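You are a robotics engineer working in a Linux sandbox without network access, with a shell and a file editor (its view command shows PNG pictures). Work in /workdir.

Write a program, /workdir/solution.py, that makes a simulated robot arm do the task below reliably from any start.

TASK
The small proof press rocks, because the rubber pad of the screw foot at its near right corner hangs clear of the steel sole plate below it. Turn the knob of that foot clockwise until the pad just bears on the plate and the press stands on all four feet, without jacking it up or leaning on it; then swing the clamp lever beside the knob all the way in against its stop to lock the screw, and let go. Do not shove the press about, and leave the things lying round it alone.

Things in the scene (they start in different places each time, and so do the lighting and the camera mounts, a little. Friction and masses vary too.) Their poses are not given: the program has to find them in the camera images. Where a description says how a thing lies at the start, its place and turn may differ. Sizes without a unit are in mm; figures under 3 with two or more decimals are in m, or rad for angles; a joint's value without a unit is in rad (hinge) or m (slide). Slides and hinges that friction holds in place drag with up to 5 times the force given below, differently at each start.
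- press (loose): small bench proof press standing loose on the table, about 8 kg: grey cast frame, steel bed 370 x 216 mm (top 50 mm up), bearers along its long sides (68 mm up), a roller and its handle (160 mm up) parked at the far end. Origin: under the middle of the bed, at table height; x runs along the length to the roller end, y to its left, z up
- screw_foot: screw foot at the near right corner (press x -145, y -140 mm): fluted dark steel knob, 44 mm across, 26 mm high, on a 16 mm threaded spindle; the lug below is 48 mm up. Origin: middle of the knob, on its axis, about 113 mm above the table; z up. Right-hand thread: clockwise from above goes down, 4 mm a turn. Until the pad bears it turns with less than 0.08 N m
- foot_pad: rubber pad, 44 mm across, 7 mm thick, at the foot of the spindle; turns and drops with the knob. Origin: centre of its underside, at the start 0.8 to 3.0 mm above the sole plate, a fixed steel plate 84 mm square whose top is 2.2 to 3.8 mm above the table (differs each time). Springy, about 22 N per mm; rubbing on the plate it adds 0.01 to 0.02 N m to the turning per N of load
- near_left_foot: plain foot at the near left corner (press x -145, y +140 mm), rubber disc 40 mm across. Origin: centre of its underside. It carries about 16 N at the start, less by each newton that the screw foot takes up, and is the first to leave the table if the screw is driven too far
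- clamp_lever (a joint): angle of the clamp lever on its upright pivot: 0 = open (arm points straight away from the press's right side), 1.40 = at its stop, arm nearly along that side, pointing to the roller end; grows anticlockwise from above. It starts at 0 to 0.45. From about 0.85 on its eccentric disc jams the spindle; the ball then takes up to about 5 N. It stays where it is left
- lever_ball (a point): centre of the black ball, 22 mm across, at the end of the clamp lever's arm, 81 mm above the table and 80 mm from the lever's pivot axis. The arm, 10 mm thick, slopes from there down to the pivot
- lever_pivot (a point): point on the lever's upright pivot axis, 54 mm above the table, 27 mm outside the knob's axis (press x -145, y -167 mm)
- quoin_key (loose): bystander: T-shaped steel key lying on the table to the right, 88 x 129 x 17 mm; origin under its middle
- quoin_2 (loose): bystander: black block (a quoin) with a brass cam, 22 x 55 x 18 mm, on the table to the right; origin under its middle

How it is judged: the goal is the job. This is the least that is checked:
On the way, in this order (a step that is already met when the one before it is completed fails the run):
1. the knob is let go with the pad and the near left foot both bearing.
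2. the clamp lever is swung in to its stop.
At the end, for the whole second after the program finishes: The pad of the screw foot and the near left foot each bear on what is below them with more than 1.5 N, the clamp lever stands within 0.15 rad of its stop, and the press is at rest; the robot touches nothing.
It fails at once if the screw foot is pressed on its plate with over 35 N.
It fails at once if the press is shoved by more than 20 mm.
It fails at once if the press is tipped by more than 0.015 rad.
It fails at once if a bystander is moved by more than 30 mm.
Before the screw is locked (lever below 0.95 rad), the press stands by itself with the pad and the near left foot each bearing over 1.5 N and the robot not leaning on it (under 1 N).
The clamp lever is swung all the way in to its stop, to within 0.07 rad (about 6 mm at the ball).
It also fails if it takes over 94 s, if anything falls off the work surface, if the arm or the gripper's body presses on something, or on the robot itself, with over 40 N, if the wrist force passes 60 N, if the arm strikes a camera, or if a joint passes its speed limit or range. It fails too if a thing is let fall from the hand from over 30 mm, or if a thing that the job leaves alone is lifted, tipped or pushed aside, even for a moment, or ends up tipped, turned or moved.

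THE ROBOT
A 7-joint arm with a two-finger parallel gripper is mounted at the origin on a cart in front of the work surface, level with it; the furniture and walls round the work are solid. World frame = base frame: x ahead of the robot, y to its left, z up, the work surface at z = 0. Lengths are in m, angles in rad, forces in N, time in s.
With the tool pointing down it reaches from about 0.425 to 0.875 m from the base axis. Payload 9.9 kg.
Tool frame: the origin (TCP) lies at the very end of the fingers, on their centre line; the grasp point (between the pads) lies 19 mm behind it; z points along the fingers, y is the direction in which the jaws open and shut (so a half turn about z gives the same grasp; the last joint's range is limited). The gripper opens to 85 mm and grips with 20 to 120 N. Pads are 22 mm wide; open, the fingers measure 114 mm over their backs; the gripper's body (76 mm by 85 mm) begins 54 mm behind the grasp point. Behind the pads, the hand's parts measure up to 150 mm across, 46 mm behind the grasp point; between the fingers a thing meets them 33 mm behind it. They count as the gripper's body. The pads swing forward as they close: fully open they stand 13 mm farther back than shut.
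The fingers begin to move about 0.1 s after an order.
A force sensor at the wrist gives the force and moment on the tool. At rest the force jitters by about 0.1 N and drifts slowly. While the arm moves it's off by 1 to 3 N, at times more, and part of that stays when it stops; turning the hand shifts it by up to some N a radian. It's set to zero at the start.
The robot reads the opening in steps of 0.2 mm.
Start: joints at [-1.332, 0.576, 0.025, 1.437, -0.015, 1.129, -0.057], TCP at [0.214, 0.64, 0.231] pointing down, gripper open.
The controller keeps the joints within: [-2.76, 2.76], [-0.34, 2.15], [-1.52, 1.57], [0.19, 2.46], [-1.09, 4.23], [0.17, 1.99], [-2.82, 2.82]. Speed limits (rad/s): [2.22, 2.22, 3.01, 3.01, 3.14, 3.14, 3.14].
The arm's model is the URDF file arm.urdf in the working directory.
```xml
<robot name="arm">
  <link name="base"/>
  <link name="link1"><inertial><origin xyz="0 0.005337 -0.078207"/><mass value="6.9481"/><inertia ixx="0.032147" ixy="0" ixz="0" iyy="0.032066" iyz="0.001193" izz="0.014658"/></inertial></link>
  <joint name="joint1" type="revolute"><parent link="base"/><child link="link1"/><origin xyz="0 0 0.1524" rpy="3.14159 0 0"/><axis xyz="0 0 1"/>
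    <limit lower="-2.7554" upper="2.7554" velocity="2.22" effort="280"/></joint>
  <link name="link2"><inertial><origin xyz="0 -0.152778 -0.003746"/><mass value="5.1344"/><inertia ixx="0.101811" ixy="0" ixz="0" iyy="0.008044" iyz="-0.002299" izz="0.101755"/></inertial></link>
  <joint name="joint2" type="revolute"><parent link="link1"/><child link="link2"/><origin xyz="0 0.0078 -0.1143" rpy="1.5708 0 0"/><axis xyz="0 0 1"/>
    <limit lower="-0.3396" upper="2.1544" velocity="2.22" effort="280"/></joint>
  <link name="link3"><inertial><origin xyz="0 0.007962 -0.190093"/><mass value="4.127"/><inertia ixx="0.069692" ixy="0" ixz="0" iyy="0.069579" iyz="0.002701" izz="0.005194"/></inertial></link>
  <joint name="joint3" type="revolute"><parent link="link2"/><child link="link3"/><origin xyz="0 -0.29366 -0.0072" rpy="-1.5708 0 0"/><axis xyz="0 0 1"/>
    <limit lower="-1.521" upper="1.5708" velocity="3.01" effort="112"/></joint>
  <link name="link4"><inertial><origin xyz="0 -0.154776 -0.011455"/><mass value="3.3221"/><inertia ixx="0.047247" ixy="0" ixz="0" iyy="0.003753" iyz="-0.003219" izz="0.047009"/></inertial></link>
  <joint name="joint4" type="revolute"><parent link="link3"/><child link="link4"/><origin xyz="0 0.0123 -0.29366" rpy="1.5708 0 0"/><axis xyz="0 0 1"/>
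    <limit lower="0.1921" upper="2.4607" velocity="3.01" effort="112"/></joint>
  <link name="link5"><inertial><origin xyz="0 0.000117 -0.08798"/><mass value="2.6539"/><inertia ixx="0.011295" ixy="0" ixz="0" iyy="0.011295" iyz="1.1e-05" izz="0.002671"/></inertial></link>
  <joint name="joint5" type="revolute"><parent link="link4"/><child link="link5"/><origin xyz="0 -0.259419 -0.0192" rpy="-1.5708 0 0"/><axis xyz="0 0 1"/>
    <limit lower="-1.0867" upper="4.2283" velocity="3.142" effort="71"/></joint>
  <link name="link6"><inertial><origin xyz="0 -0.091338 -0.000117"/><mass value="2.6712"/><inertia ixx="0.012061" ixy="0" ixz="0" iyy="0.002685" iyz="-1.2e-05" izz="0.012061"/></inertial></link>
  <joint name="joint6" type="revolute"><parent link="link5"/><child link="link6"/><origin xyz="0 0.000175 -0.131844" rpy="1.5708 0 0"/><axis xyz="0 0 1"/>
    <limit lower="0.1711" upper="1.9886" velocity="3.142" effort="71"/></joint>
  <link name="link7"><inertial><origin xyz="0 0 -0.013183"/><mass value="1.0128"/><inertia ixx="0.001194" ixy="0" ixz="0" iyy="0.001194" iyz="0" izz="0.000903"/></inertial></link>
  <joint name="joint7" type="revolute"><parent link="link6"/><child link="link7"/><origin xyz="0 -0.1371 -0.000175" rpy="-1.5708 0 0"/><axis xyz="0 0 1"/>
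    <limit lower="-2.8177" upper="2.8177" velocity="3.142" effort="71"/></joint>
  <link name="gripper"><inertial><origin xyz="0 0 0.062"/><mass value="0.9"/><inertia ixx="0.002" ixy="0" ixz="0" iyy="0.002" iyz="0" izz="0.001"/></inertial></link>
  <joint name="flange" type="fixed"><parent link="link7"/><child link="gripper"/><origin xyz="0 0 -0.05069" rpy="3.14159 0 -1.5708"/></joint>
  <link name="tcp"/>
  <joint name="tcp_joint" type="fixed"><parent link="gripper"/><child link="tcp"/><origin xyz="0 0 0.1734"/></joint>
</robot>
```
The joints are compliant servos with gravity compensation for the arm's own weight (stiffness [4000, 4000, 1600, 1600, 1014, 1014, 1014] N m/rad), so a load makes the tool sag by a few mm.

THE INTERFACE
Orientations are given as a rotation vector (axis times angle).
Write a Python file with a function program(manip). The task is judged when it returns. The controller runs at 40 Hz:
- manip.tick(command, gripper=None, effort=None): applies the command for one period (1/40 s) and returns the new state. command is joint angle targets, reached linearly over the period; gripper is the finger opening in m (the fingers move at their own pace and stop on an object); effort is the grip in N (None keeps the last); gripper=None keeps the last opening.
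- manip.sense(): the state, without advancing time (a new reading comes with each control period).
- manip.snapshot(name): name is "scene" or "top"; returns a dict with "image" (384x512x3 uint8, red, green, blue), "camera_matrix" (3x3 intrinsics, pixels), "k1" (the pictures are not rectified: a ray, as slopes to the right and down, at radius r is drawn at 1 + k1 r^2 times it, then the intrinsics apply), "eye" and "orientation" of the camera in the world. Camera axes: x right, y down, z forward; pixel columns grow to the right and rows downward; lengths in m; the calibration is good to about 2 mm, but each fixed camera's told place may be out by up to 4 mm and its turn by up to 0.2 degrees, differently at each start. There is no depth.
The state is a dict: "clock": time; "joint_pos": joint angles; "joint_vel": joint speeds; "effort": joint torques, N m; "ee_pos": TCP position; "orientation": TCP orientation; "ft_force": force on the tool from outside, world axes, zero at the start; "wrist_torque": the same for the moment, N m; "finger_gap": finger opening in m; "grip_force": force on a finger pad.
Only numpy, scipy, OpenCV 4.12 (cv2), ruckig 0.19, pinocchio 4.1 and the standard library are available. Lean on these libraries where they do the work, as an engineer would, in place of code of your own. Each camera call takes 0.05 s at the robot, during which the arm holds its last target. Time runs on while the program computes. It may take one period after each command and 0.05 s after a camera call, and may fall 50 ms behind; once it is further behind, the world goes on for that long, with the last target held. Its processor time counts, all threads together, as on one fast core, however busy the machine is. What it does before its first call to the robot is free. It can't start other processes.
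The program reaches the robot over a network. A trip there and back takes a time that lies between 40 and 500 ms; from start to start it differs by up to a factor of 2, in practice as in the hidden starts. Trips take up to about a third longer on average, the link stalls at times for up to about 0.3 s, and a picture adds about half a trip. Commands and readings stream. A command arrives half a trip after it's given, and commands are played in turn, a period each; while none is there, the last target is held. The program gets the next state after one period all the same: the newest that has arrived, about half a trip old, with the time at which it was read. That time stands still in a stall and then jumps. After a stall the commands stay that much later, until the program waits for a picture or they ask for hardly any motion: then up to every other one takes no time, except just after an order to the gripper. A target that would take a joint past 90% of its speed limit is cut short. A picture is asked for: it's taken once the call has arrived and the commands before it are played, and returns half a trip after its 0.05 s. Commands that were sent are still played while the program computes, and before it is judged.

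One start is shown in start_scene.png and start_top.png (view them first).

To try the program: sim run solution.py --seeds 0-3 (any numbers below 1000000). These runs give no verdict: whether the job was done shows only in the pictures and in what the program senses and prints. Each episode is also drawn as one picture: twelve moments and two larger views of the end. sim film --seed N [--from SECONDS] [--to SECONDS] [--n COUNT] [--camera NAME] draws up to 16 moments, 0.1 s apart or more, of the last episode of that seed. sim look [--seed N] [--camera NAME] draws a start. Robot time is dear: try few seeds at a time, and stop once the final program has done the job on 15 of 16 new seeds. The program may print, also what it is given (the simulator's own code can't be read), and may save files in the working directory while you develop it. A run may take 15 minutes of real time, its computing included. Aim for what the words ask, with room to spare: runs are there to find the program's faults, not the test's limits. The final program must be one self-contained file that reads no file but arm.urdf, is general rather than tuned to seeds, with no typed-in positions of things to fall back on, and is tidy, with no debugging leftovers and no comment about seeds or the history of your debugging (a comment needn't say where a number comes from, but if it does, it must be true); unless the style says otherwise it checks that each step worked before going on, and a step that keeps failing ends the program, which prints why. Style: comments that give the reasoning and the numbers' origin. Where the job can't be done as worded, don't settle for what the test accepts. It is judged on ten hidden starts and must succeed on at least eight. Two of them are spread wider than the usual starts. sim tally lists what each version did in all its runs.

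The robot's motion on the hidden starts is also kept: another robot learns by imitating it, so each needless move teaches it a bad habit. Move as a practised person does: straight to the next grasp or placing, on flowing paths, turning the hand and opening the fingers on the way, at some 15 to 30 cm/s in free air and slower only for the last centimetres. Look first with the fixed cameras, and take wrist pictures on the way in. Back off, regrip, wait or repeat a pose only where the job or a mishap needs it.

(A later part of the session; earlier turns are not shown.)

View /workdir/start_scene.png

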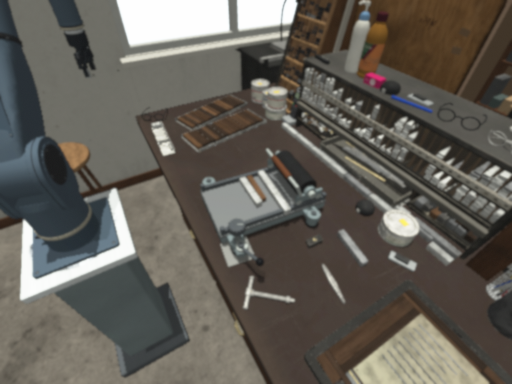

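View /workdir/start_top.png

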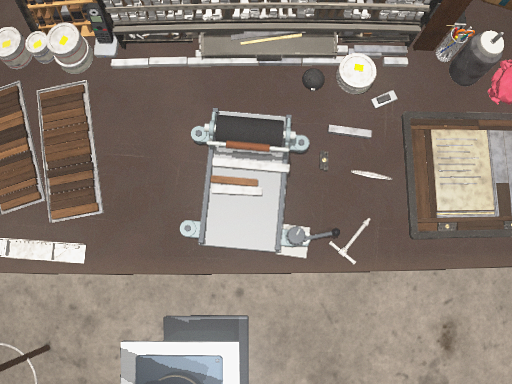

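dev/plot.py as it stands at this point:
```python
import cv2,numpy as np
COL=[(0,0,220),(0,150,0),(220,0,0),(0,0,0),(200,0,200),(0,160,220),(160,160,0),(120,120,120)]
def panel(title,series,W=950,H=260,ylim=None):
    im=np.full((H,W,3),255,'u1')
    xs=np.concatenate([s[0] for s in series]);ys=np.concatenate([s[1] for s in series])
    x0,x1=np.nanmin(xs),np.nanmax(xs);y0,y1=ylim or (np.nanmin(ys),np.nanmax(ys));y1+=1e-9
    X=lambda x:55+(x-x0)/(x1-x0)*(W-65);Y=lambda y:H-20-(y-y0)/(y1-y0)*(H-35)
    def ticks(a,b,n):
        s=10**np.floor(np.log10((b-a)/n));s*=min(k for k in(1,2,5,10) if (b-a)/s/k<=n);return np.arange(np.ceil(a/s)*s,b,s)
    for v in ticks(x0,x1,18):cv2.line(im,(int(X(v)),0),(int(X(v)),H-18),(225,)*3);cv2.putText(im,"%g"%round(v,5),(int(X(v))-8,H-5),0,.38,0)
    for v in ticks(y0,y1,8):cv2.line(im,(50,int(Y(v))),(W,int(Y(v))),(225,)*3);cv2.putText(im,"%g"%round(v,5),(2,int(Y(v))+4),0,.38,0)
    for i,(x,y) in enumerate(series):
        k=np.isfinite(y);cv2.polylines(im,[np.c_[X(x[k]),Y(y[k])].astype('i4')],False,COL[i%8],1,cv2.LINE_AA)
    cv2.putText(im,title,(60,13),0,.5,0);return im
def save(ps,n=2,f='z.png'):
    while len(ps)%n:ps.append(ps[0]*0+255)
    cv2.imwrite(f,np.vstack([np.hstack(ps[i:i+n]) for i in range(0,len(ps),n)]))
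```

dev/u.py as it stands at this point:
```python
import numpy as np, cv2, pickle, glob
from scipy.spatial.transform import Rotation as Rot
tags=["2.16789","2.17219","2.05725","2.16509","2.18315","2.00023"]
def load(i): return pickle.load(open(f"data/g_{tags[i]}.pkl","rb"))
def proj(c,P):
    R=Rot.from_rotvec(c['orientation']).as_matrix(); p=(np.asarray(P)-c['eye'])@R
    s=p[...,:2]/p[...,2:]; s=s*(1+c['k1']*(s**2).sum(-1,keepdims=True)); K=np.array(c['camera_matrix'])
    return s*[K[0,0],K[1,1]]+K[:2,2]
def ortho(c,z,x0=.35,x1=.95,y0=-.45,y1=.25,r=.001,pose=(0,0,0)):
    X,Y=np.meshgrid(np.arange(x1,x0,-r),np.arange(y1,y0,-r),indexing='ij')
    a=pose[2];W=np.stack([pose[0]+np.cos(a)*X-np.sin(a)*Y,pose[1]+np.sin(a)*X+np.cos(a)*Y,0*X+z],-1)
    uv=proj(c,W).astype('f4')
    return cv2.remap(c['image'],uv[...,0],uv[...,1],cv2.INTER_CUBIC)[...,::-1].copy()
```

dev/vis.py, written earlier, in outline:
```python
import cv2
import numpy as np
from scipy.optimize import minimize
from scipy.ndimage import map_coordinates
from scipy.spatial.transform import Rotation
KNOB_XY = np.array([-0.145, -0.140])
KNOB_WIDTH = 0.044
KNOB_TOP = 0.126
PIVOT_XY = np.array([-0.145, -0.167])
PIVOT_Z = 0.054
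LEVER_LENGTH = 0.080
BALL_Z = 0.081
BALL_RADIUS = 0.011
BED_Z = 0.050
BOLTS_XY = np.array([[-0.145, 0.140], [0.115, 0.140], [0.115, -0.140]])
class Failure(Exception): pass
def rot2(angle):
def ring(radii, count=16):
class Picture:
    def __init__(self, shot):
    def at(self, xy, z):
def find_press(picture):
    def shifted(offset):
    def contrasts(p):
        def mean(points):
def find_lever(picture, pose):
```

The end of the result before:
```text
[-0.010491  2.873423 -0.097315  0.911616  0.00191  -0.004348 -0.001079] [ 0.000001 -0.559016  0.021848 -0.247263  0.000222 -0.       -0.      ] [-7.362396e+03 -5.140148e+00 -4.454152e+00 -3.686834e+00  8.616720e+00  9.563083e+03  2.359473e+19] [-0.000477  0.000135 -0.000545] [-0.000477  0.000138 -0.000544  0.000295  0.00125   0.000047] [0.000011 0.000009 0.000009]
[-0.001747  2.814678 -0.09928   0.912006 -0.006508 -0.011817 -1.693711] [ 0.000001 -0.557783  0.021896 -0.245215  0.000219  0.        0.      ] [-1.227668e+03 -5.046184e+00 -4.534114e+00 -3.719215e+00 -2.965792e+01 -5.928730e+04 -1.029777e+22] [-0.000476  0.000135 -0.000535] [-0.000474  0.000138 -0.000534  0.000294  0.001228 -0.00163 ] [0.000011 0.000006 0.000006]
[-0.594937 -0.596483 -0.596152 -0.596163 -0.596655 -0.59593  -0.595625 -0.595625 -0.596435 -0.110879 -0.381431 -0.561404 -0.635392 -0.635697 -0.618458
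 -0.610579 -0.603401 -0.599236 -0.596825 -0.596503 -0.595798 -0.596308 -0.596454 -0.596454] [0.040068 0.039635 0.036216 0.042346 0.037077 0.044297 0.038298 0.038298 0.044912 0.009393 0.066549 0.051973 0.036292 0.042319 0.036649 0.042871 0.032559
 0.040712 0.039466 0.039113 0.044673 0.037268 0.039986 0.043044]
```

```bash
cd /workdir; cat > solution.py <<'E'
"""Level a proof press with its screw foot, then lock the screw with the clamp lever.

1. The top camera gives the pose of the press and the angle of the lever.
2. The fingers close on the knob.  The camera can be some 8 mm out, so the hand gives way
   to the knob, which also finds the screw's axis to well under a millimetre.
3. The knob is turned in one stroke.  The torque is level until the pad touches and then
   climbs; the stroke ends a set angle past that bend.
4. One finger pushes the ball round the lever's pivot until the stop is felt.

Lengths are in m and angles in rad.  "Press frame" figures come from the task description;
"measured" ones come from camera pictures and trial runs.
"""
import cv2
import numpy as np
import pinocchio as pin
from ruckig import InputParameter, Ruckig, Trajectory
from scipy.interpolate import BSpline
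from scipy.ndimage import map_coordinates
from scipy.optimize import minimize
from scipy.spatial.transform import Rotation

DT = 1 / 40

# Press frame.
KNOB_XY = np.array([-0.145, -0.140])
KNOB_WIDTH = 0.044
LEAD = 0.004 / (2 * np.pi)      # drop of the screw per radian
PIVOT_XY = np.array([-0.145, -0.167])
PIVOT_Z = 0.054
LEVER_LENGTH = 0.080
LEVER_STOP = 1.40
BALL_Z = 0.081
BALL_RADIUS = 0.011
# Measured: the dark bolt heads on the three plain feet, level with the bed.
BOLTS_XY = np.array([[-0.145, 0.140], [0.115, 0.140], [0.115, -0.140]])
BOLTS_Z = 0.050

# Heights of the TCP.
GRASP_Z = 0.100     # the pads span the knob (100 to 126 mm) and pass over the ball (92 mm)
PUSH_Z = 0.068      # the pad's face reaches below the middle of the ball
CLEAR_Z = 0.150     # clear of the knob

# Finger openings.
APPROACH_GAP = 0.074    # 15 mm a side; the camera's 4 mm and 0.2 degrees add up to 9 mm
RELEASE_GAP = 0.056     # frees the knob, and straddles the ball without reaching the bed
GRIP = 30.0             # N; the knob takes well under 0.5 N m

# The load is shared evenly when the pad has 8 of the near left foot's 16 N.  At 22 N/mm
# that is 0.57 rad past first touch; measured, the foot lifts only about 1.6 rad past it,
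# which puts the middle at 0.8 rad.
SEAT_ANGLE = 0.75
TURN_SPEED = 1.0        # rad/s; leaves time to see the bend and to brake within SEAT_ANGLE
TURN_ACCEL = 4.0        # rad/s^2
WRIST_RANGE = 2.77      # of the last joint's 2.82; the widest gap needs 4.7 + 0.75 rad
FORCE_LIMIT = 25.0      # N; far above what the job takes, well below the wrist's 60 N


class Failure(Exception):
    """A step did not work; the message says why."""


def rot2(angle):
    c, s = np.cos(angle), np.sin(angle)
    return np.array([[c, -s], [s, c]])


def wrap(angle):
    return (angle + np.pi) % (2 * np.pi) - np.pi


# ---------------------------------------------------------------- seeing

def rings(*radii):
    """Points on circles about the origin."""
    a = np.linspace(0, 2 * np.pi, 16, endpoint=False)
    return np.vstack([r * np.c_[np.cos(a), np.sin(a)] for r in radii])


class Picture:
    """A camera picture that is read at world points."""

    def __init__(self, shot):
        self.shot = shot
        self.axes = Rotation.from_rotvec(shot["orientation"]).as_matrix()
        # Blue sets grey metal off best against the brown table.  In the logarithm a
        # contrast is about the same in shadow as in light.
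        self.shade = np.log(shot["image"][..., 2].astype(np.float32) + 10)

    def at(self, xy, z):
        z = np.broadcast_to(z, xy.shape[:-1])[..., None]
        ray = (np.concatenate([xy, z], -1) - self.shot["eye"]) @ self.axes
        slope = ray[..., :2] / ray[..., 2:]
        slope *= 1 + self.shot["k1"] * (slope ** 2).sum(-1, keepdims=True)
        k = np.asarray(self.shot["camera_matrix"])
        uv = slope @ k[:2, :2].T + k[:2, 2]
        return map_coordinates(self.shade, [uv[..., 1], uv[..., 0]], order=1, mode="nearest")


def find_press(picture):
    """The knob's place and the press's heading, from the triangle of bolt heads."""
    # A plan view of the work surface, scored for "pale 42 mm lug with a darker bolt head".
    cell, half = 0.003, 9
    xs, ys = np.arange(0.25, 1.05, cell), np.arange(-0.55, 0.55, cell)
    plan = picture.at(np.stack(np.meshgrid(xs, ys, indexing="ij"), -1), BOLTS_Z)
    radius = cell * np.hypot(*np.mgrid[-half:half + 1, -half:half + 1])
    lug = np.select([radius < 0.008, radius < 0.021], [0.4, 1.0], 0.0).astype(np.float32)
    likeness = np.pad(cv2.matchTemplate(plan, lug, cv2.TM_CCOEFF_NORMED), half)
    likeness = cv2.dilate(likeness, np.ones((3, 3), np.uint8))  # allows for the coarse steps

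    def likeness_at(offset):
        i, j = np.rint(offset / cell)
        return cv2.warpAffine(likeness, np.float32([[1, 0, -j], [0, 1, -i]]),
                              likeness.shape[::-1], flags=cv2.INTER_NEAREST)

    # The roller end lies away from the robot, so only such headings are tried.
    best, pose = -np.inf, None
    for heading in np.arange(-1.2, 1.2, 0.03):
        score = sum(likeness_at(bolt) for bolt in BOLTS_XY @ rot2(heading).T) / len(BOLTS_XY)
        i, j = np.unravel_index(score.argmax(), score.shape)
        if score[i, j] > best:
            best, pose = score[i, j], np.array([xs[i], ys[j], heading])

    # Centre the three heads in their collars, to a fraction of a pixel.
    head, collar = rings(0.002, 0.004, 0.006), rings(0.012, 0.015, 0.018)

    def contrast(p):
        inner, outer = (picture.at(p[:2] + (BOLTS_XY[:, None] + ring) @ rot2(p[2]).T, BOLTS_Z)
                        for ring in (head, collar))
        return outer.mean() - inner.mean()

    simplex = pose + np.vstack([np.zeros(3), np.diag([0.003, 0.003, 0.015])])
    pose = minimize(lambda p: -contrast(p), pose, method="Nelder-Mead",
                    options=dict(initial_simplex=simplex, xatol=1e-4, fatol=1e-3)).x
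    if best < 0.45 or contrast(pose) < 0.1:     # measured on the press: about 0.6 and 0.4
        raise Failure("the feet of the press cannot be made out")
    return pose[:2] + rot2(pose[2]) @ KNOB_XY, pose[2]


def lever_pivot(knob, heading):
    return knob + rot2(heading) @ (PIVOT_XY - KNOB_XY)


def find_lever(picture, knob, heading):
    """The lever's angle: that of a pale arm with a dark ball at its end."""
    angles = np.arange(-0.2, 0.8, 0.01)
    turns = np.array([rot2(heading - np.pi / 2 + a).T for a in angles])

    def read(points, z):
        return picture.at(lever_pivot(knob, heading) + points @ turns, z)

    end = np.array([LEVER_LENGTH, 0])
    ball = (np.median(read(end + rings(0.015), BALL_Z), 1)
            - read(end + rings(0.003, 0.006, 0.009), BALL_Z).mean(1))
    along = np.linspace(0.030, 0.064, 10)
    height = PIVOT_Z + (BALL_Z - PIVOT_Z) * along / LEVER_LENGTH
    middle, left, right = (read(np.c_[along, np.full_like(along, side)], height)
                           for side in (0, 0.009, -0.009))
    # The clip keeps bright things on the table from outscoring the arm.  The arm counts
    # double, because the ball's shadow can look darker than the ball.
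    arm = np.clip(middle - (left + right) / 2, 0, 0.6).mean(1)
    best = (2 * arm + ball).argmax()
    if arm[best] < 0.2:                         # measured on the lever: about 0.5
        raise Failure("the clamp lever cannot be made out")
    return angles[best]


def look(manip):
    """Knob, heading and lever angle from the top camera; a poor picture is taken again."""
    for tries_left in (2, 1, 0):
        picture = Picture(manip.snapshot("top"))
        try:
            knob, heading = find_press(picture)
            return knob, heading, find_lever(picture, knob, heading)
        except Failure:
            if not tries_left:
                raise


# ---------------------------------------------------------------- moving

class Arm:
    """Commands the place and yaw of a hand that points straight down."""

    SOLVED = [0, 1, 3, 4, 5, 6]     # the third joint stays put, which keeps the elbow up

    def __init__(self, manip):
        self.model = pin.buildModelFromUrdf("arm.urdf")
        self.data = self.model.createData()
        self.tcp = self.model.getFrameId("tcp")
        self.manip = manip
        self.state = manip.sense()
        self.q = np.array(self.state["joint_pos"])
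        self.pos = np.array(self.state["ee_pos"])
        self.yaw = 0.0
        self.yaw = self.measured_yaw()

    def measured_yaw(self):
        """Yaw in the latest reading, unwrapped to lie near the commanded one."""
        axes = Rotation.from_rotvec(self.state["orientation"]).as_matrix()
        return self.yaw + wrap(np.arctan2(axes[1, 0], axes[0, 0]) - self.yaw)

    def solve(self, pos, yaw, steps=3):
        """Joint angles for a pose, by Newton steps from the present command."""
        q, goal = self.q.copy(), pin.rpy.rpyToMatrix(np.pi, 0, yaw)
        for _ in range(steps):
            jacobian = pin.computeFrameJacobian(self.model, self.data, q, self.tcp,
                                                pin.LOCAL_WORLD_ALIGNED)
            now = pin.updateFramePlacement(self.model, self.data, self.tcp)
            error = np.r_[pos - now.translation, pin.log3(goal @ now.rotation.T)]
            change = np.linalg.solve(jacobian[:, self.SOLVED], error)
            q[self.SOLVED] += change / max(1, abs(change).max() / 0.3)
        return q

    def yaw_range(self, pos):
        """Lowest and highest yaw that the last joint allows at a place."""
        swing = np.arctan2(pos[1], pos[0]) - np.arctan2(self.pos[1], self.pos[0])
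        middle = self.yaw + swing - self.solve(pos, self.yaw + swing, steps=20)[6]
        return middle - WRIST_RANGE, middle + WRIST_RANGE

    def step(self, pos, yaw, gap=None, guarded=True):
        """Command one control period and return the latest reading."""
        q = self.solve(pos, yaw)
        if np.any(q < self.model.lowerPositionLimit) or np.any(q > self.model.upperPositionLimit):
            raise Failure(f"the hand cannot reach {np.round(pos, 3)}")
        self.q, self.pos, self.yaw = q, np.array(pos), yaw
        self.state = self.manip.tick(q, gap, None if gap is None else GRIP)
        force = np.linalg.norm(self.state["ft_force"])
        if guarded and force > FORCE_LIMIT:
            raise Failure(f"the hand met an unexpected force of {force:.0f} N")
        return self.state

    def glide(self, points, yaw, gap=None, guarded=True):
        """One smooth move that rounds off the given corners and ends at the last."""
        points = np.vstack([self.pos, points])
        degree = min(3, len(points) - 1)
        knots = np.pad(np.linspace(0, 1, len(points) - degree + 1), degree, mode="edge")
        path = BSpline(knots, points, degree)(np.linspace(0, 1, 500))
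        length = np.r_[0, np.linalg.norm(np.diff(path, axis=0), axis=1).cumsum()]

        # Distance and yaw are timed together; soft braking makes the last centimetres slow.
        move = InputParameter(2)
        move.current_position, move.target_position = [0, self.yaw], [length[-1], yaw]
        move.max_velocity, move.max_jerk = [0.30, 2.0], [4.0, 30.0]
        move.max_acceleration, move.min_acceleration = [0.6, 5.0], [-0.25, -5.0]
        timing = Trajectory(2)
        Ruckig(2).calculate(move, timing)
        for t in np.arange(DT, timing.duration + DT, DT):
            distance, yaw_now = timing.at_time(min(t, timing.duration))[0]
            self.step([np.interp(distance, length, axis) for axis in path.T], yaw_now,
                      gap, guarded)

    def open_fingers(self, gap, guarded=True):
        """Open where the hand is, until the fingers are seen to be on their way."""
        for _ in range(round(2.0 / DT)):
            if self.step(self.pos, self.yaw, gap, guarded)["finger_gap"] > KNOB_WIDTH + 0.002:
                return
        raise Failure("the fingers do not open")

    def withdraw(self):
        """After a mishap: let go and rise clear of the press."""
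        self.open_fingers(APPROACH_GAP, guarded=False)
        self.glide([[*self.pos[:2], max(self.pos[2], CLEAR_Z) + 0.01]], self.yaw, guarded=False)


# ---------------------------------------------------------------- the knob

def close_on_knob(arm):
    """Close the fingers slowly, the hand giving way to whichever one touches first.

    The joints are springs and the fingers are stiff, so the knob pushes the hand off its
    target.  Moving the target after the hand relieves the force; unlike feedback from the
    force sensor, this has no bias and stays stable whatever the network's delay.
    Returns the hand's sag, that is its offset from the target while nothing touches it.
    """
    across = np.r_[rot2(arm.yaw)[:, 1], 0]
    follow = 0.4 * (np.outer(across, across) + np.diag([0, 0, 1]))
    gap, sag, held = APPROACH_GAP, None, 0
    for _ in range(round(4.0 / DT)):
        state, target = arm.state, arm.pos
        if sag is not None:
            target = target + follow @ (state["ee_pos"] - sag - target)
        elif gap < APPROACH_GAP - 0.008 and state["finger_gap"] < APPROACH_GAP - 0.008:
            sag = state["ee_pos"] - target      # by now at rest, and still clear of the knob
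        held = held + 1 if state["grip_force"] > 0.7 * GRIP else 0
        if held == 4 and abs(state["finger_gap"] - KNOB_WIDTH) < 0.004:
            return sag
        gap = max(gap - 0.024 * DT, KNOB_WIDTH - 0.010)
        arm.step(target, arm.yaw, gap)
    raise Failure(f"the knob is not in the grip (opening {state['finger_gap'] * 1e3:.0f} mm)")


def grasp_knob(arm, knob):
    """Come down on the knob with the wrist wound fully back, so that one stroke will do."""
    grasp = np.r_[knob, GRASP_Z]
    # The way in stays near the starting height, well over the roller's handle (160 mm).
    back = arm.pos[:2] - knob
    bend = knob + 0.10 * back / np.linalg.norm(back)
    arm.glide([[*bend, 0.21], [*knob, 0.20], [*knob, CLEAR_Z], [*knob, 0.125], grasp],
              arm.yaw_range(grasp)[1], APPROACH_GAP)
    return close_on_knob(arm)


class ScrewTracker:
    """Kalman filter for the helix on which the knob carries the hand.

    Closing the fingers centres the hand between them but not along the pads, so the hand
    circles the screw's axis: place = axis + (offset turned with the hand), and its height
    falls with the thread.  State: axis x and y, height at zero yaw, offset x and y.
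    """

    def __init__(self, pos, yaw):
        self.x = np.r_[pos[:2], pos[2] - LEAD * yaw, 0, 0]
        # What is unknown moves axis and offset by equal and opposite amounts.
        slide = np.r_[-rot2(yaw)[:, 0], 0, 1, 0]
        self.cov = 0.005 ** 2 * np.outer(slide, slide) + 0.0002 ** 2 * np.eye(5)

    @property
    def axis(self):
        return self.x[:2]

    @staticmethod
    def model(yaw):
        return np.c_[np.eye(3), np.vstack([rot2(yaw), [0, 0]])]

    def place(self, yaw):
        return self.model(yaw) @ self.x + [0, 0, LEAD * yaw]

    def update(self, pos, yaw):
        # The hand follows the knob closely but not perfectly: 0.1 mm of doubt in a reading,
        # and 0.02 mm a period in the state so that early errors are forgotten.
        h = self.model(yaw)
        self.cov += 0.00002 ** 2 * np.eye(5)
        gain = self.cov @ h.T @ np.linalg.inv(h @ self.cov @ h.T + 0.0001 ** 2 * np.eye(3))
        self.x += gain @ (pos - self.place(yaw))
        self.cov -= gain @ h @ self.cov


def find_touch(turned, torque):
    """The angle at which the pad touched, or None while the torque is still level.

    Fits "level, then a straight climb" for every place of the bend.  Measured, the climb
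    is about 0.07 N m/rad, against 0.004 N m of noise and 0.006 N m/rad of sensor drift.
    """
    if len(turned) < 20:
        return None
    recent = turned > turned[-1] - 2.2
    turned, torque = turned[recent], torque[recent]
    bends = turned[8:-4]
    climb = np.maximum(turned - bends[:, None], 0)
    climb -= climb.mean(1, keepdims=True)
    spread = (climb ** 2).sum(1) + 1e-12
    slopes = climb @ torque / spread
    best = (slopes * abs(slopes) * spread).argmax()     # least squares, among rising fits
    run = turned[-1] - bends[best]
    if run > 0.25 and slopes[best] > 0.03 and slopes[best] * run > 0.022:
        return bends[best]
    return None


def seat_pad(arm, sag):
    """Turn the knob clockwise until the pad bears; let go and return the screw's axis."""
    turned, torque, rise = [], [], []
    earlier, touch = 0.0, None      # angle turned in earlier strokes; angle at first touch
    for strokes_left in (1, 0):
        first_yaw, first_z = arm.yaw, arm.state["ee_pos"][2]
        room = first_yaw - arm.yaw_range(arm.pos)[0]
        screw = ScrewTracker(arm.pos + sag, first_yaw)
        stroke, speed, clock = 0.0, 0.0, arm.state["clock"]
        while True:
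            end = room if touch is None else min(room, touch + SEAT_ANGLE - earlier)
            if stroke >= end and speed == 0:
                break
            # Brake so as to stop at the end, but never harder than TURN_ACCEL.
            allowed = np.sqrt(2 * TURN_ACCEL * max(end - stroke - speed * DT / 2, 0))
            speed = np.clip(min(allowed, TURN_SPEED), max(speed - TURN_ACCEL * DT, 0),
                            speed + TURN_ACCEL * DT)
            stroke += speed * DT
            state = arm.step(screw.place(first_yaw - stroke) - sag, first_yaw - stroke)
            if state["clock"] == clock:
                continue
            clock, yaw = state["clock"], arm.measured_yaw()
            screw.update(state["ee_pos"], yaw)
            if state["grip_force"] < 0.3 * GRIP:
                raise Failure("the knob slipped from the grip")
            # Only steady turning counts: starts, stops and stalls of the link jolt the torque.
            if abs(state["joint_vel"][6] + TURN_SPEED) < 0.15 * TURN_SPEED:
                turned.append(earlier + first_yaw - yaw)
                torque.append(state["wrist_torque"][2])
                rise.append(state["ee_pos"][2] - first_z + LEAD * (first_yaw - yaw))
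                found = find_touch(np.array(turned), np.array(torque))
                touch = touch if found is None else found
        earlier += stroke

        # An independent check: the knob sinks with the thread unless the press is rising.
        # Measured, the corner has risen about 0.1 mm when the near left foot lifts.
        if rise and rise[-1] - np.median(rise) > 0.0003:
            raise Failure("the press is being jacked up")
        arm.open_fingers(RELEASE_GAP)
        if touch is not None and earlier - touch > SEAT_ANGLE - 0.2:
            print(f"pad touched after {touch:.2f} rad; turned {earlier - touch:.2f} rad more")
            return screw.axis
        if strokes_left:    # the wrist ran out first: wind it back and take hold again
            arm.glide([[*(screw.axis - sag[:2]), GRASP_Z]], arm.yaw + 2.0, APPROACH_GAP)
            sag = close_on_knob(arm)
    raise Failure(f"the pad does not bear after {earlier:.1f} rad")


# ---------------------------------------------------------------- the lever

def swing_lever(arm, knob, heading, lever):
    """Push the ball to the stop with the inner face of one finger, then lift away.

    The hand turns with the lever, so the flat pad pushes along the ball's path only and
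    the ball is free to slide across it if the pivot is not quite where it is thought to be.
    """
    pivot, zero = lever_pivot(knob, heading), heading - np.pi / 2
    ahead = RELEASE_GAP / 2 - BALL_RADIUS       # of the TCP, from the ball that is pushed

    def place(angle, z=PUSH_Z):
        return np.r_[pivot + rot2(zero + angle) @ [LEVER_LENGTH, ahead], z]

    def measured_angle():
        x, y = rot2(-zero) @ (arm.state["ee_pos"][:2] - pivot)
        return np.arctan2(y, x) - np.arctan2(ahead, LEVER_LENGTH)

    # Come down 8 mm behind the ball.  Either finger can push: take the nearest yaw, of
    # those half a turn apart, that leaves the wrist room for the whole swing.
    angle, last = lever - 0.10, LEVER_STOP + 0.15
    low, high = arm.yaw_range(place(angle))[0], arm.yaw_range(place(last))[1]
    offsets = zero + np.pi * np.arange(-6, 7)
    offsets = offsets[(offsets + angle > low) & (offsets + last < high)]
    offset = offsets[abs(offsets + angle - arm.yaw).argmin()]
    here = arm.pos[:2]
    arm.glide([[*here, 0.135], [*here, CLEAR_Z], place(angle, CLEAR_Z), place(angle, 0.105),
               place(angle, 0.090), place(angle)], offset + angle)

    # Swing at 7 cm/s, easing to 8 mm/s for the last millimetres.  The stop shows as a push
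    # of 3 N more than the drag of the clamping stretch just before it.
    speed, pushes, drag = 0.0, [], []
    while True:
        easing = np.sqrt(2 * 2.5 * max(LEVER_STOP - 0.02 - angle, 0))
        speed = min(speed + 4.0 * DT, 0.9, max(easing, 0.1))
        angle += speed * DT
        state = arm.step(place(angle), offset + angle)
        reached = measured_angle()
        pushes.append(-state["ft_force"][:2] @ rot2(zero + reached)[:, 1])
        if reached < LEVER_STOP - 0.04:
            drag = (drag + pushes[-1:])[-12:]
        elif min(pushes[-2:]) > np.median(drag) + 3.0:
            break
        if angle > last:
            raise Failure(f"no stop was felt; the lever is at about {reached:.2f} rad")
    print(f"lever swung from {lever:.2f} rad to its stop, felt at {reached:.2f} rad")

    # Ease off the ball before rising, so that the pad does not drag on it.
    clear = angle - 0.12
    arm.glide([place(clear), place(clear, 0.085), place(clear, CLEAR_Z)], arm.yaw)


def program(manip):
    arm = Arm(manip)
    home, home_yaw = arm.pos, arm.yaw
    try:
        for tries_left in (1, 0):
            knob, heading, lever = look(manip)
            try:
                sag = grasp_knob(arm, knob)
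                break
            except Failure as reason:
                if not tries_left:
                    raise
                # The arm hides the press from the camera, so it goes back for a new look.
                print(f"trying again: {reason}")
                arm.withdraw()
                arm.glide([[*arm.pos[:2], home[2]], home], home_yaw)
        swing_lever(arm, seat_pad(arm, sag), heading, lever)
    except Failure as reason:
        print(f"stopped: {reason}")
        arm.withdraw()
E
cat > dev/wrap.py <<'E'

import pickle as _pk, os as _os
_prog=program
class _P:
    def __init__(s,m): s.m=m;s.log=[];s.tag=0;s.shots=[]
    def sense(s): return s.m.sense()
    def snapshot(s,n):
        r=s.m.snapshot(n);s.shots.append(r);return r
    def tick(s,q,g=None,e=None):
        r=s.m.tick(q,g,e);s.log.append(dict(r,q=np.array(q),gap=np.nan if g is None else g,tag=s.tag));return r
def program(manip):
    p=_P(manip);info={}
    for t,n in enumerate(['look','grasp_knob','close_on_knob','seat_pad','swing_lever']):
        def w(f,t=t,n=n):
            def g(*a):
                p.tag=t;r=f(*a);info[n]=r;return r
            return g
        globals()[n]=w(globals()[n])
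    try:_prog(p)
    finally:
        k=len(_os.listdir('logs'));_pk.dump(dict(log=p.log,info=info,shots=p.shots),open(f'logs/{k:03d}.pkl','wb'))
        print('log',k,'knob',np.round(info['look'][0],3),'head %.2f'%info['look'][1],'cam err',np.round((info['seat_pad']-info['look'][0])*1e3,1) if 'seat_pad' in info else None)
E
cat > dev/p3.py <<'E'
import sys,pickle;sys.path.insert(0,'dev')
from plot import *
import pinocchio as pin
m=pin.buildModelFromUrdf('arm.urdf');d=m.createData();f=m.getFrameId('tcp')
ps=[]
for a in sys.argv[1:]:
    D=pickle.load(open(f'logs/{int(a):03d}.pkl','rb'));L=D['log'];g=lambda k:np.array([l[k] for l in L]);t=g('clock');tag=g('tag')
    k=(tag==3)&(g('grip_force')>20);th=2.77-g('joint_pos')[:,6]
    z=g('ee_pos')[:,2]*1e3+th*4/2/np.pi
    kw=dict(W=500,H=250 if len(sys.argv)<7 else 170)
    k2=(tag==2)|(tag==3);k4=tag==4
    ps+=[panel(a+' Tz',[(th[k],g('wrist_torque')[k,2])],ylim=(-.02,.25),**kw),panel('rise',[(th[k],z[k]-np.median(z[k][:60]))],**kw),
      panel('F knob',[(t[k2],g('ft_force')[k2,j]) for j in range(3)],**kw),panel('F lever',[(t[k4],g('ft_force')[k4,j]) for j in range(3)]+[(t[k4],g('grip_force')[k4].clip(0,10))],**kw)]
save(ps,4)
E
mkdir -p logs
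python3 - <<'E'
import sys;sys.path.insert(0,'dev')
from u import *
import solution as S
shots=[load(i)['top'] for i in range(6)]
for f in sorted(glob.glob('data/top_*.png')):
    c=dict(shots[0]);c['image']=cv2.imread(f)[...,::-1];c['eye']=np.array([.33,-.19,1.4]);c['orientation']=np.array([-2.124,2.161,-.165]);shots.append(c)
import vis
o=[]
for c in shots:
    P=S.Picture(c);k,h=S.find_press(P);o.append(S.find_lever(P,k,h)-vis.find_lever(P,vis.find_press(P)[0])[0])
print(np.round(o,2))
E
# calibration trial: turn on past lift-off to measure the window again
(cat solution.py; echo "SEAT_ANGLE=1.95"; cat dev/wrap.py) > dev/t.py; sim run dev/t.py --seeds 1-3; python3 dev/p3.py 0 1 2
```

View /workdir/z.png

```text
[ 0.04  0.    0.01  0.01  0.    0.    0.    0.02  0.02  0.01  0.    0.
 -0.02  0.01  0.    0.03  0.03  0.    0.01  0.    0.    0.    0.03  0.
  0.    0.01  0.    0.01 -0.03  0.    0.01  0.    0.   -0.02  0.01  0.04
  0.    0.03 -0.01  0.02]
seed 1: ran (17.14 s)
  peaks (forces smoothed over 0.04 s; joint_speed as a share of its limit): {'wrist_N': 10.48, 'joint_speed': 0.37}
  printed:
    pad touched after 1.97 rad; turned 1.97 rad more
    lever swung from 0.03 rad to its stop, felt at 1.41 rad
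    log 1 knob [ 0.512 -0.269] head 0.18 cam err [ 3.8 -5.1]
seed 2: ran (22.59 s)
  peaks (forces smoothed over 0.04 s; joint_speed as a share of its limit): {'wrist_N': 16.34, 'joint_speed': 0.64}
  printed:
    pad touched after 3.79 rad; turned 1.95 rad more
    lever swung from 0.29 rad to its stop, felt at 1.40 rad
    log 2 knob [ 0.496 -0.218] head 0.13 cam err [-3.5  1.9]
seed 3: ran (17.83 s)
  peaks (forces smoothed over 0.04 s; joint_speed as a share of its limit): {'wrist_N': 11.96, 'joint_speed': 0.36}
  printed:
    pad touched after 2.72 rad; turned 1.97 rad more
    lever swung from 0.08 rad to its stop, felt at 1.41 rad
    log 0 knob [ 0.517 -0.174] head 0.11 cam err [1.8 3.1]
seed 1 drawn, picture: /workdir/pics/film_10_1.png
seed 2 drawn, picture: /workdir/pics/film_10_2.png
seed 3 drawn, picture: /workdir/pics/film_10_3.png
3 run
```

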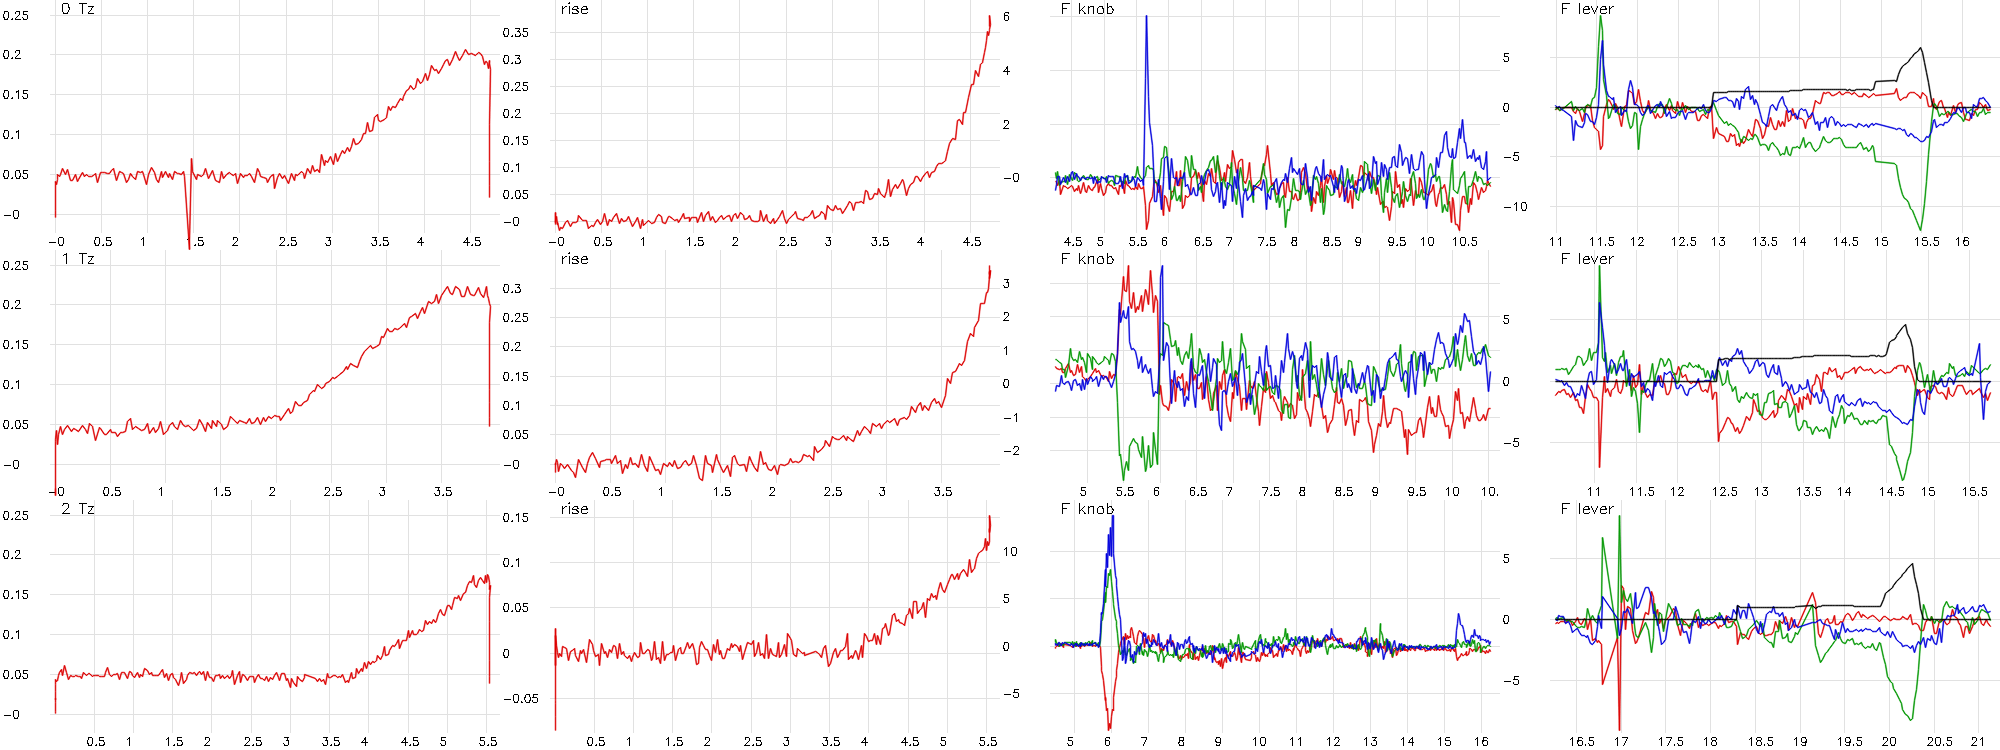

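```bash
cd /workdir; cat > dev/p4.py <<'E'
import sys,pickle;sys.path.insert(0,'dev')
from plot import *
import pinocchio as pin
m=pin.buildModelFromUrdf('arm.urdf');d=m.createData();f=m.getFrameId('tcp')
def fk(q): pin.framesForwardKinematics(m,d,q);return d.oMf[f].translation.copy()
ps=[]
for a in sys.argv[1:]:
    D=pickle.load(open(f'logs/{int(a):03d}.pkl','rb'));L=D['log'];g=lambda k:np.array([l[k] for l in L]);t=g('clock');tag=g('tag')
    n=np.arange(len(t))/40;C=np.array([fk(q) for q in g('q')]);i=np.where(tag==2)[0];k=np.arange(i[0],i[-1]+20)
    kw=dict(W=500,H=300)
    ps+=[panel(a+' pos, cmd',[(n[k],1e3*(X[k,j]-C[k[0],j])) for X in (g('ee_pos'),C) for j in range(3)],**kw),panel('F',[(n[k],g('ft_force')[k,j]) for j in range(3)]+[(n[k],g('finger_gap')[k]*1e3-55),(n[k],g('gap')[k]*1e3-55)],**kw),
     panel('lag',[(n,n-t)],**kw),panel('cmd speed*10, accel',[(n[2:],10*np.linalg.norm(np.diff(C,axis=0),axis=1)[1:]*40),(n[2:],np.linalg.norm(np.diff(C,2,axis=0),axis=1)*1600)],**kw)]
save(ps,4)
E
python3 dev/p4.py 0 1 2
```

View /workdir/z.png

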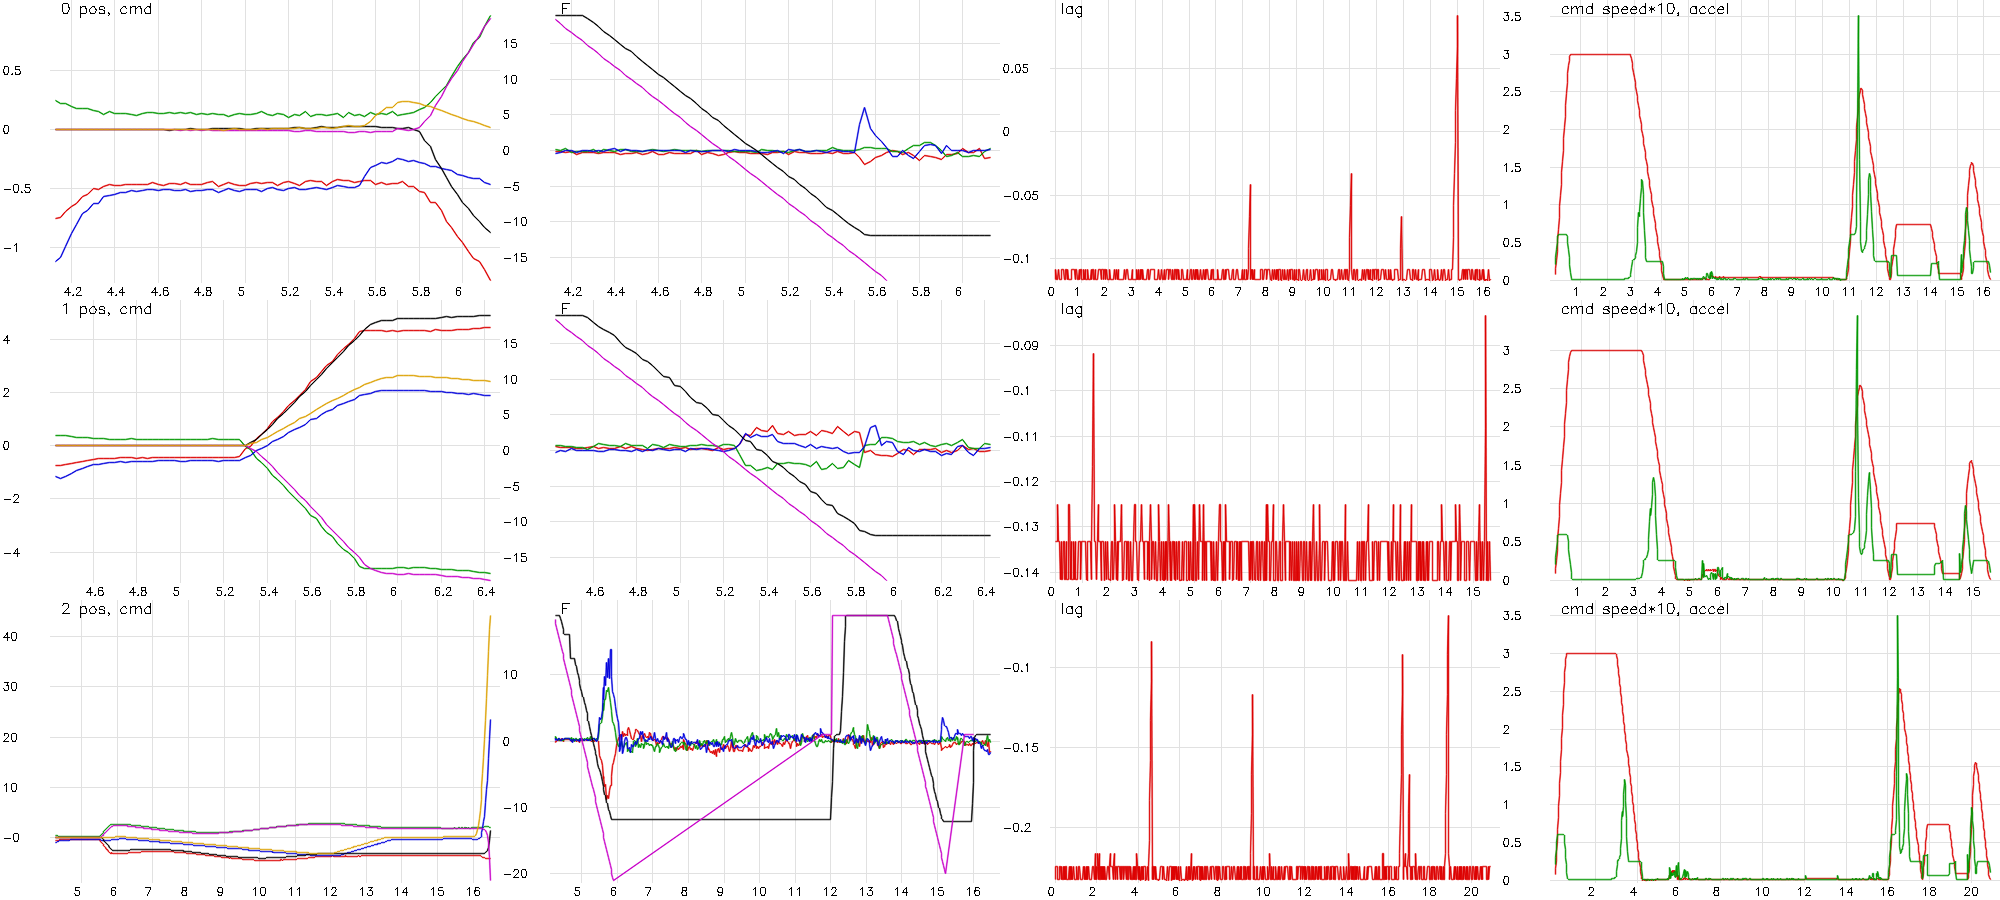

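```bash
cd /workdir; python3 - <<'E'
s=open('solution.py').read()
def rep(a,b):
    global s
    assert s.count(a)==1,a
    s=s.replace(a,b)
rep('''    # The clip keeps bright things on the table from outscoring the arm.  The arm counts
    # double, because the ball's shadow can look darker than the ball.
    arm = np.clip(middle - (left + right) / 2, 0, 0.6).mean(1)''','''    # The arm counts double, because the ball's shadow can look darker than the ball.  The
    # clip keeps bright things on the table from outscoring it, and lets the ball set the
    # exact angle.
    arm = np.clip(middle - (left + right) / 2, 0, 0.4).mean(1)''')
rep("# measured on the lever: about 0.5","# measured on the lever: close to the clip")
rep("follow = 0.4 *","follow = 0.5 *")
rep('''        elif gap < APPROACH_GAP - 0.008 and state["finger_gap"] < APPROACH_GAP - 0.008:
''','''        elif max(gap, state["finger_gap"]) < touch_gap + 0.002:
''')
rep('''    gap, sag, held = APPROACH_GAP, None, 0
''','''    touch_gap = KNOB_WIDTH + 2 * CAMERA_ERROR   # the widest opening at which one can touch
    gap, sag, held = APPROACH_GAP, None, 0
''')
rep('''        gap = max(gap - 0.024 * DT, KNOB_WIDTH - 0.010)
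''','''        # The push on the knob grows with closing speed times delay, so the end is slow.
        gap = max(gap - (0.030 if gap > touch_gap else 0.014) * DT, KNOB_WIDTH - 0.010)
''')
rep('''APPROACH_GAP = 0.074    # 15 mm a side; the camera's 4 mm and 0.2 degrees add up to 9 mm
''','''CAMERA_ERROR = 0.009    # 4 mm in place, and 0.2 degrees over the 1.3 m down to the knob
APPROACH_GAP = 0.074    # 15 mm a side, well over that error
''')
rep("The camera can be some 8 mm out","The camera can be some 9 mm out")
rep("def glide(self, points, yaw, gap=None, guarded=True):","def glide(self, points, yaw, gap=None, speed=0.30, guarded=True):")
rep("= [0.30, 2.0], [4.0","= [speed, 2.0], [4.0")
rep('''            self.step([np.interp(distance, length, axis) for axis in path.T], yaw_now,
                      gap, guarded)''','''            self.step([np.interp(distance, length, axis) for axis in path.T], yaw_now,
                      gap, guarded)''')
rep('''    here = arm.pos[:2]
    arm.glide([[*here, 0.135], [*here, CLEAR_Z], place(angle, CLEAR_Z), place(angle, 0.105),
               place(angle, 0.090), place(angle)], offset + angle)
''','''    # An arch: straight up until the fingertips are off the knob, straight down at the ball.
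    here = arm.pos[:2]
    arm.glide([[*here, 0.125], [*here, 0.170], place(angle, 0.170), place(angle, 0.110),
               place(angle, 0.090), place(angle)], offset + angle, speed=0.20)
''')
rep('''        if rise and rise[-1] - np.median(rise) > 0.0003:''','''        if rise and np.mean(rise[-4:]) - np.median(rise) > 0.00015:''')
rep("measured, the foot lifts only about 1.6 rad past it,\n# which puts the middle at 0.8 rad.","measured, the foot lifts only 1.5 to 1.6 rad past\n# it, which puts the middle a little farther on.")
open('solution.py','w').write(s)
E
cat > dev/off.py <<'E'
import sys;sys.path.insert(0,'.')
import numpy as np,solution as S,pinocchio as pin
class M:
    def sense(s): return dict(joint_pos=np.array([-1.332,.576,.025,1.437,-.015,1.129,-.057]),ee_pos=np.array([.21405,.6402,.2311]),orientation=np.array([-.5047,-3.1006,0]),ft_force=np.zeros(3))
    def tick(s,q,g,e): s.Q.append(q);s.P.append(a.pos);return s.sense()
S.close_on_knob=lambda a:0
for knob in ([.5,-.2],[.34,-.12],[.33,-.36],[.62,-.35],[.65,.05]):
    m=M();m.Q=[];m.P=[];a=S.Arm(m);S.grasp_knob(a,np.array(knob));Q=np.array(m.Q);P=np.array(m.P)
    print(knob,len(P)/40,'v',(abs(np.diff(Q,axis=0)).max(0)*40).round(1),'qmax',Q.max(0).round(2),'qmin',Q.min(0).round(2),'acc %.1f'%(np.linalg.norm(np.diff(P,2,axis=0),axis=1).max()*1600),'dev %.1f'%(1e3*np.linalg.norm(P[P[:,2]<.128,:2]-knob,axis=1).max()))
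m.Q=[];m.P=[];h=a.pos[:2].copy();a.pos[2]=.097;b=h+[0,-.107]
a.glide([[*h,.125],[*h,.17],[*b,.17],[*b,.11],[*b,.09],[*b,.068]],a.yaw,speed=.2);P=np.array(m.P)
print(len(P)/40,np.linalg.norm(np.diff(P,2,axis=0),axis=1).max()*1600);print(((P-[*h,0])[::2,1:]*1e3).round().T)
E
python3 dev/off.py
```

```text
[0.5, -0.2] 4.2 v [0.7 0.3 0.  0.6 0.  0.4 1. ] qmax [ 0.28  0.58  0.02  2.11 -0.01  1.13  2.77] qmin [-1.33  0.2   0.02  1.44 -0.02  0.65 -0.06] acc 1.3 dev 0.0
[0.34, -0.12] 3.8 v [1.  0.4 0.  0.7 0.  0.6 1.3] qmax [ 0.19  0.58  0.02  2.38 -0.    1.13  2.77] qmin [-1.33  0.07  0.02  1.44 -0.02  0.41 -0.06] acc 1.3 dev 0.0
[0.33, -0.36] 4.6 v [1.1 0.4 0.  0.7 0.  0.4 1.2] qmax [ 0.72  0.58  0.02  2.35 -0.    1.13  2.77] qmin [-1.33  0.01  0.02  1.44 -0.02  0.58 -0.06] acc 1.3 dev 0.0
[0.62, -0.35] 4.8 v [0.7 0.3 0.  0.6 0.  0.3 0.9] qmax [ 0.43  0.75  0.02  2.04 -0.01  1.13  2.77] qmin [-1.33  0.24  0.02  1.41 -0.02  0.86 -0.06] acc 1.3 dev 0.0
[0.65, 0.05] 3.675 v [0.5 0.2 0.  0.4 0.  0.4 1. ] qmax [-0.16  0.67  0.02  1.79 -0.01  1.13  2.77] qmin [-1.33  0.41  0.02  1.44 -0.02  0.82 -0.06] acc 1.3 dev 0.0
Traceback (most recent call last):
  File "/workdir/dev/off.py", line 11, in <module>
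    a.glide([[*h,.125],[*h,.17],[*b,.17],[*b,.11],[*b,.09],[*b,.068]],a.yaw,speed=.2);P=np.array(m.P)
    ~~~~~~~^^^^^^^^^^^^^^^^^^^^^^^^^^^^^^^^^^^^^^^^^^^^^^^^^^^^^^^^^^^^^^^^^^^^^^^^^^
  File "/workdir/solution.py", line 251, in glide
    self.step([np.interp(distance, length, axis) for axis in path.T], yaw_now,
    ~~~~~~~~~^^^^^^^^^^^^^^^^^^^^^^^^^^^^^^^^^^^^^^^^^^^^^^^^^^^^^^^^^^^^^^^^^
  File "/workdir/solution.py", line 226, in step
    raise Failure(f"the hand cannot reach {np.round(pos, 3)}")
solution.Failure: the hand cannot reach [0.65  0.014 0.166]
```

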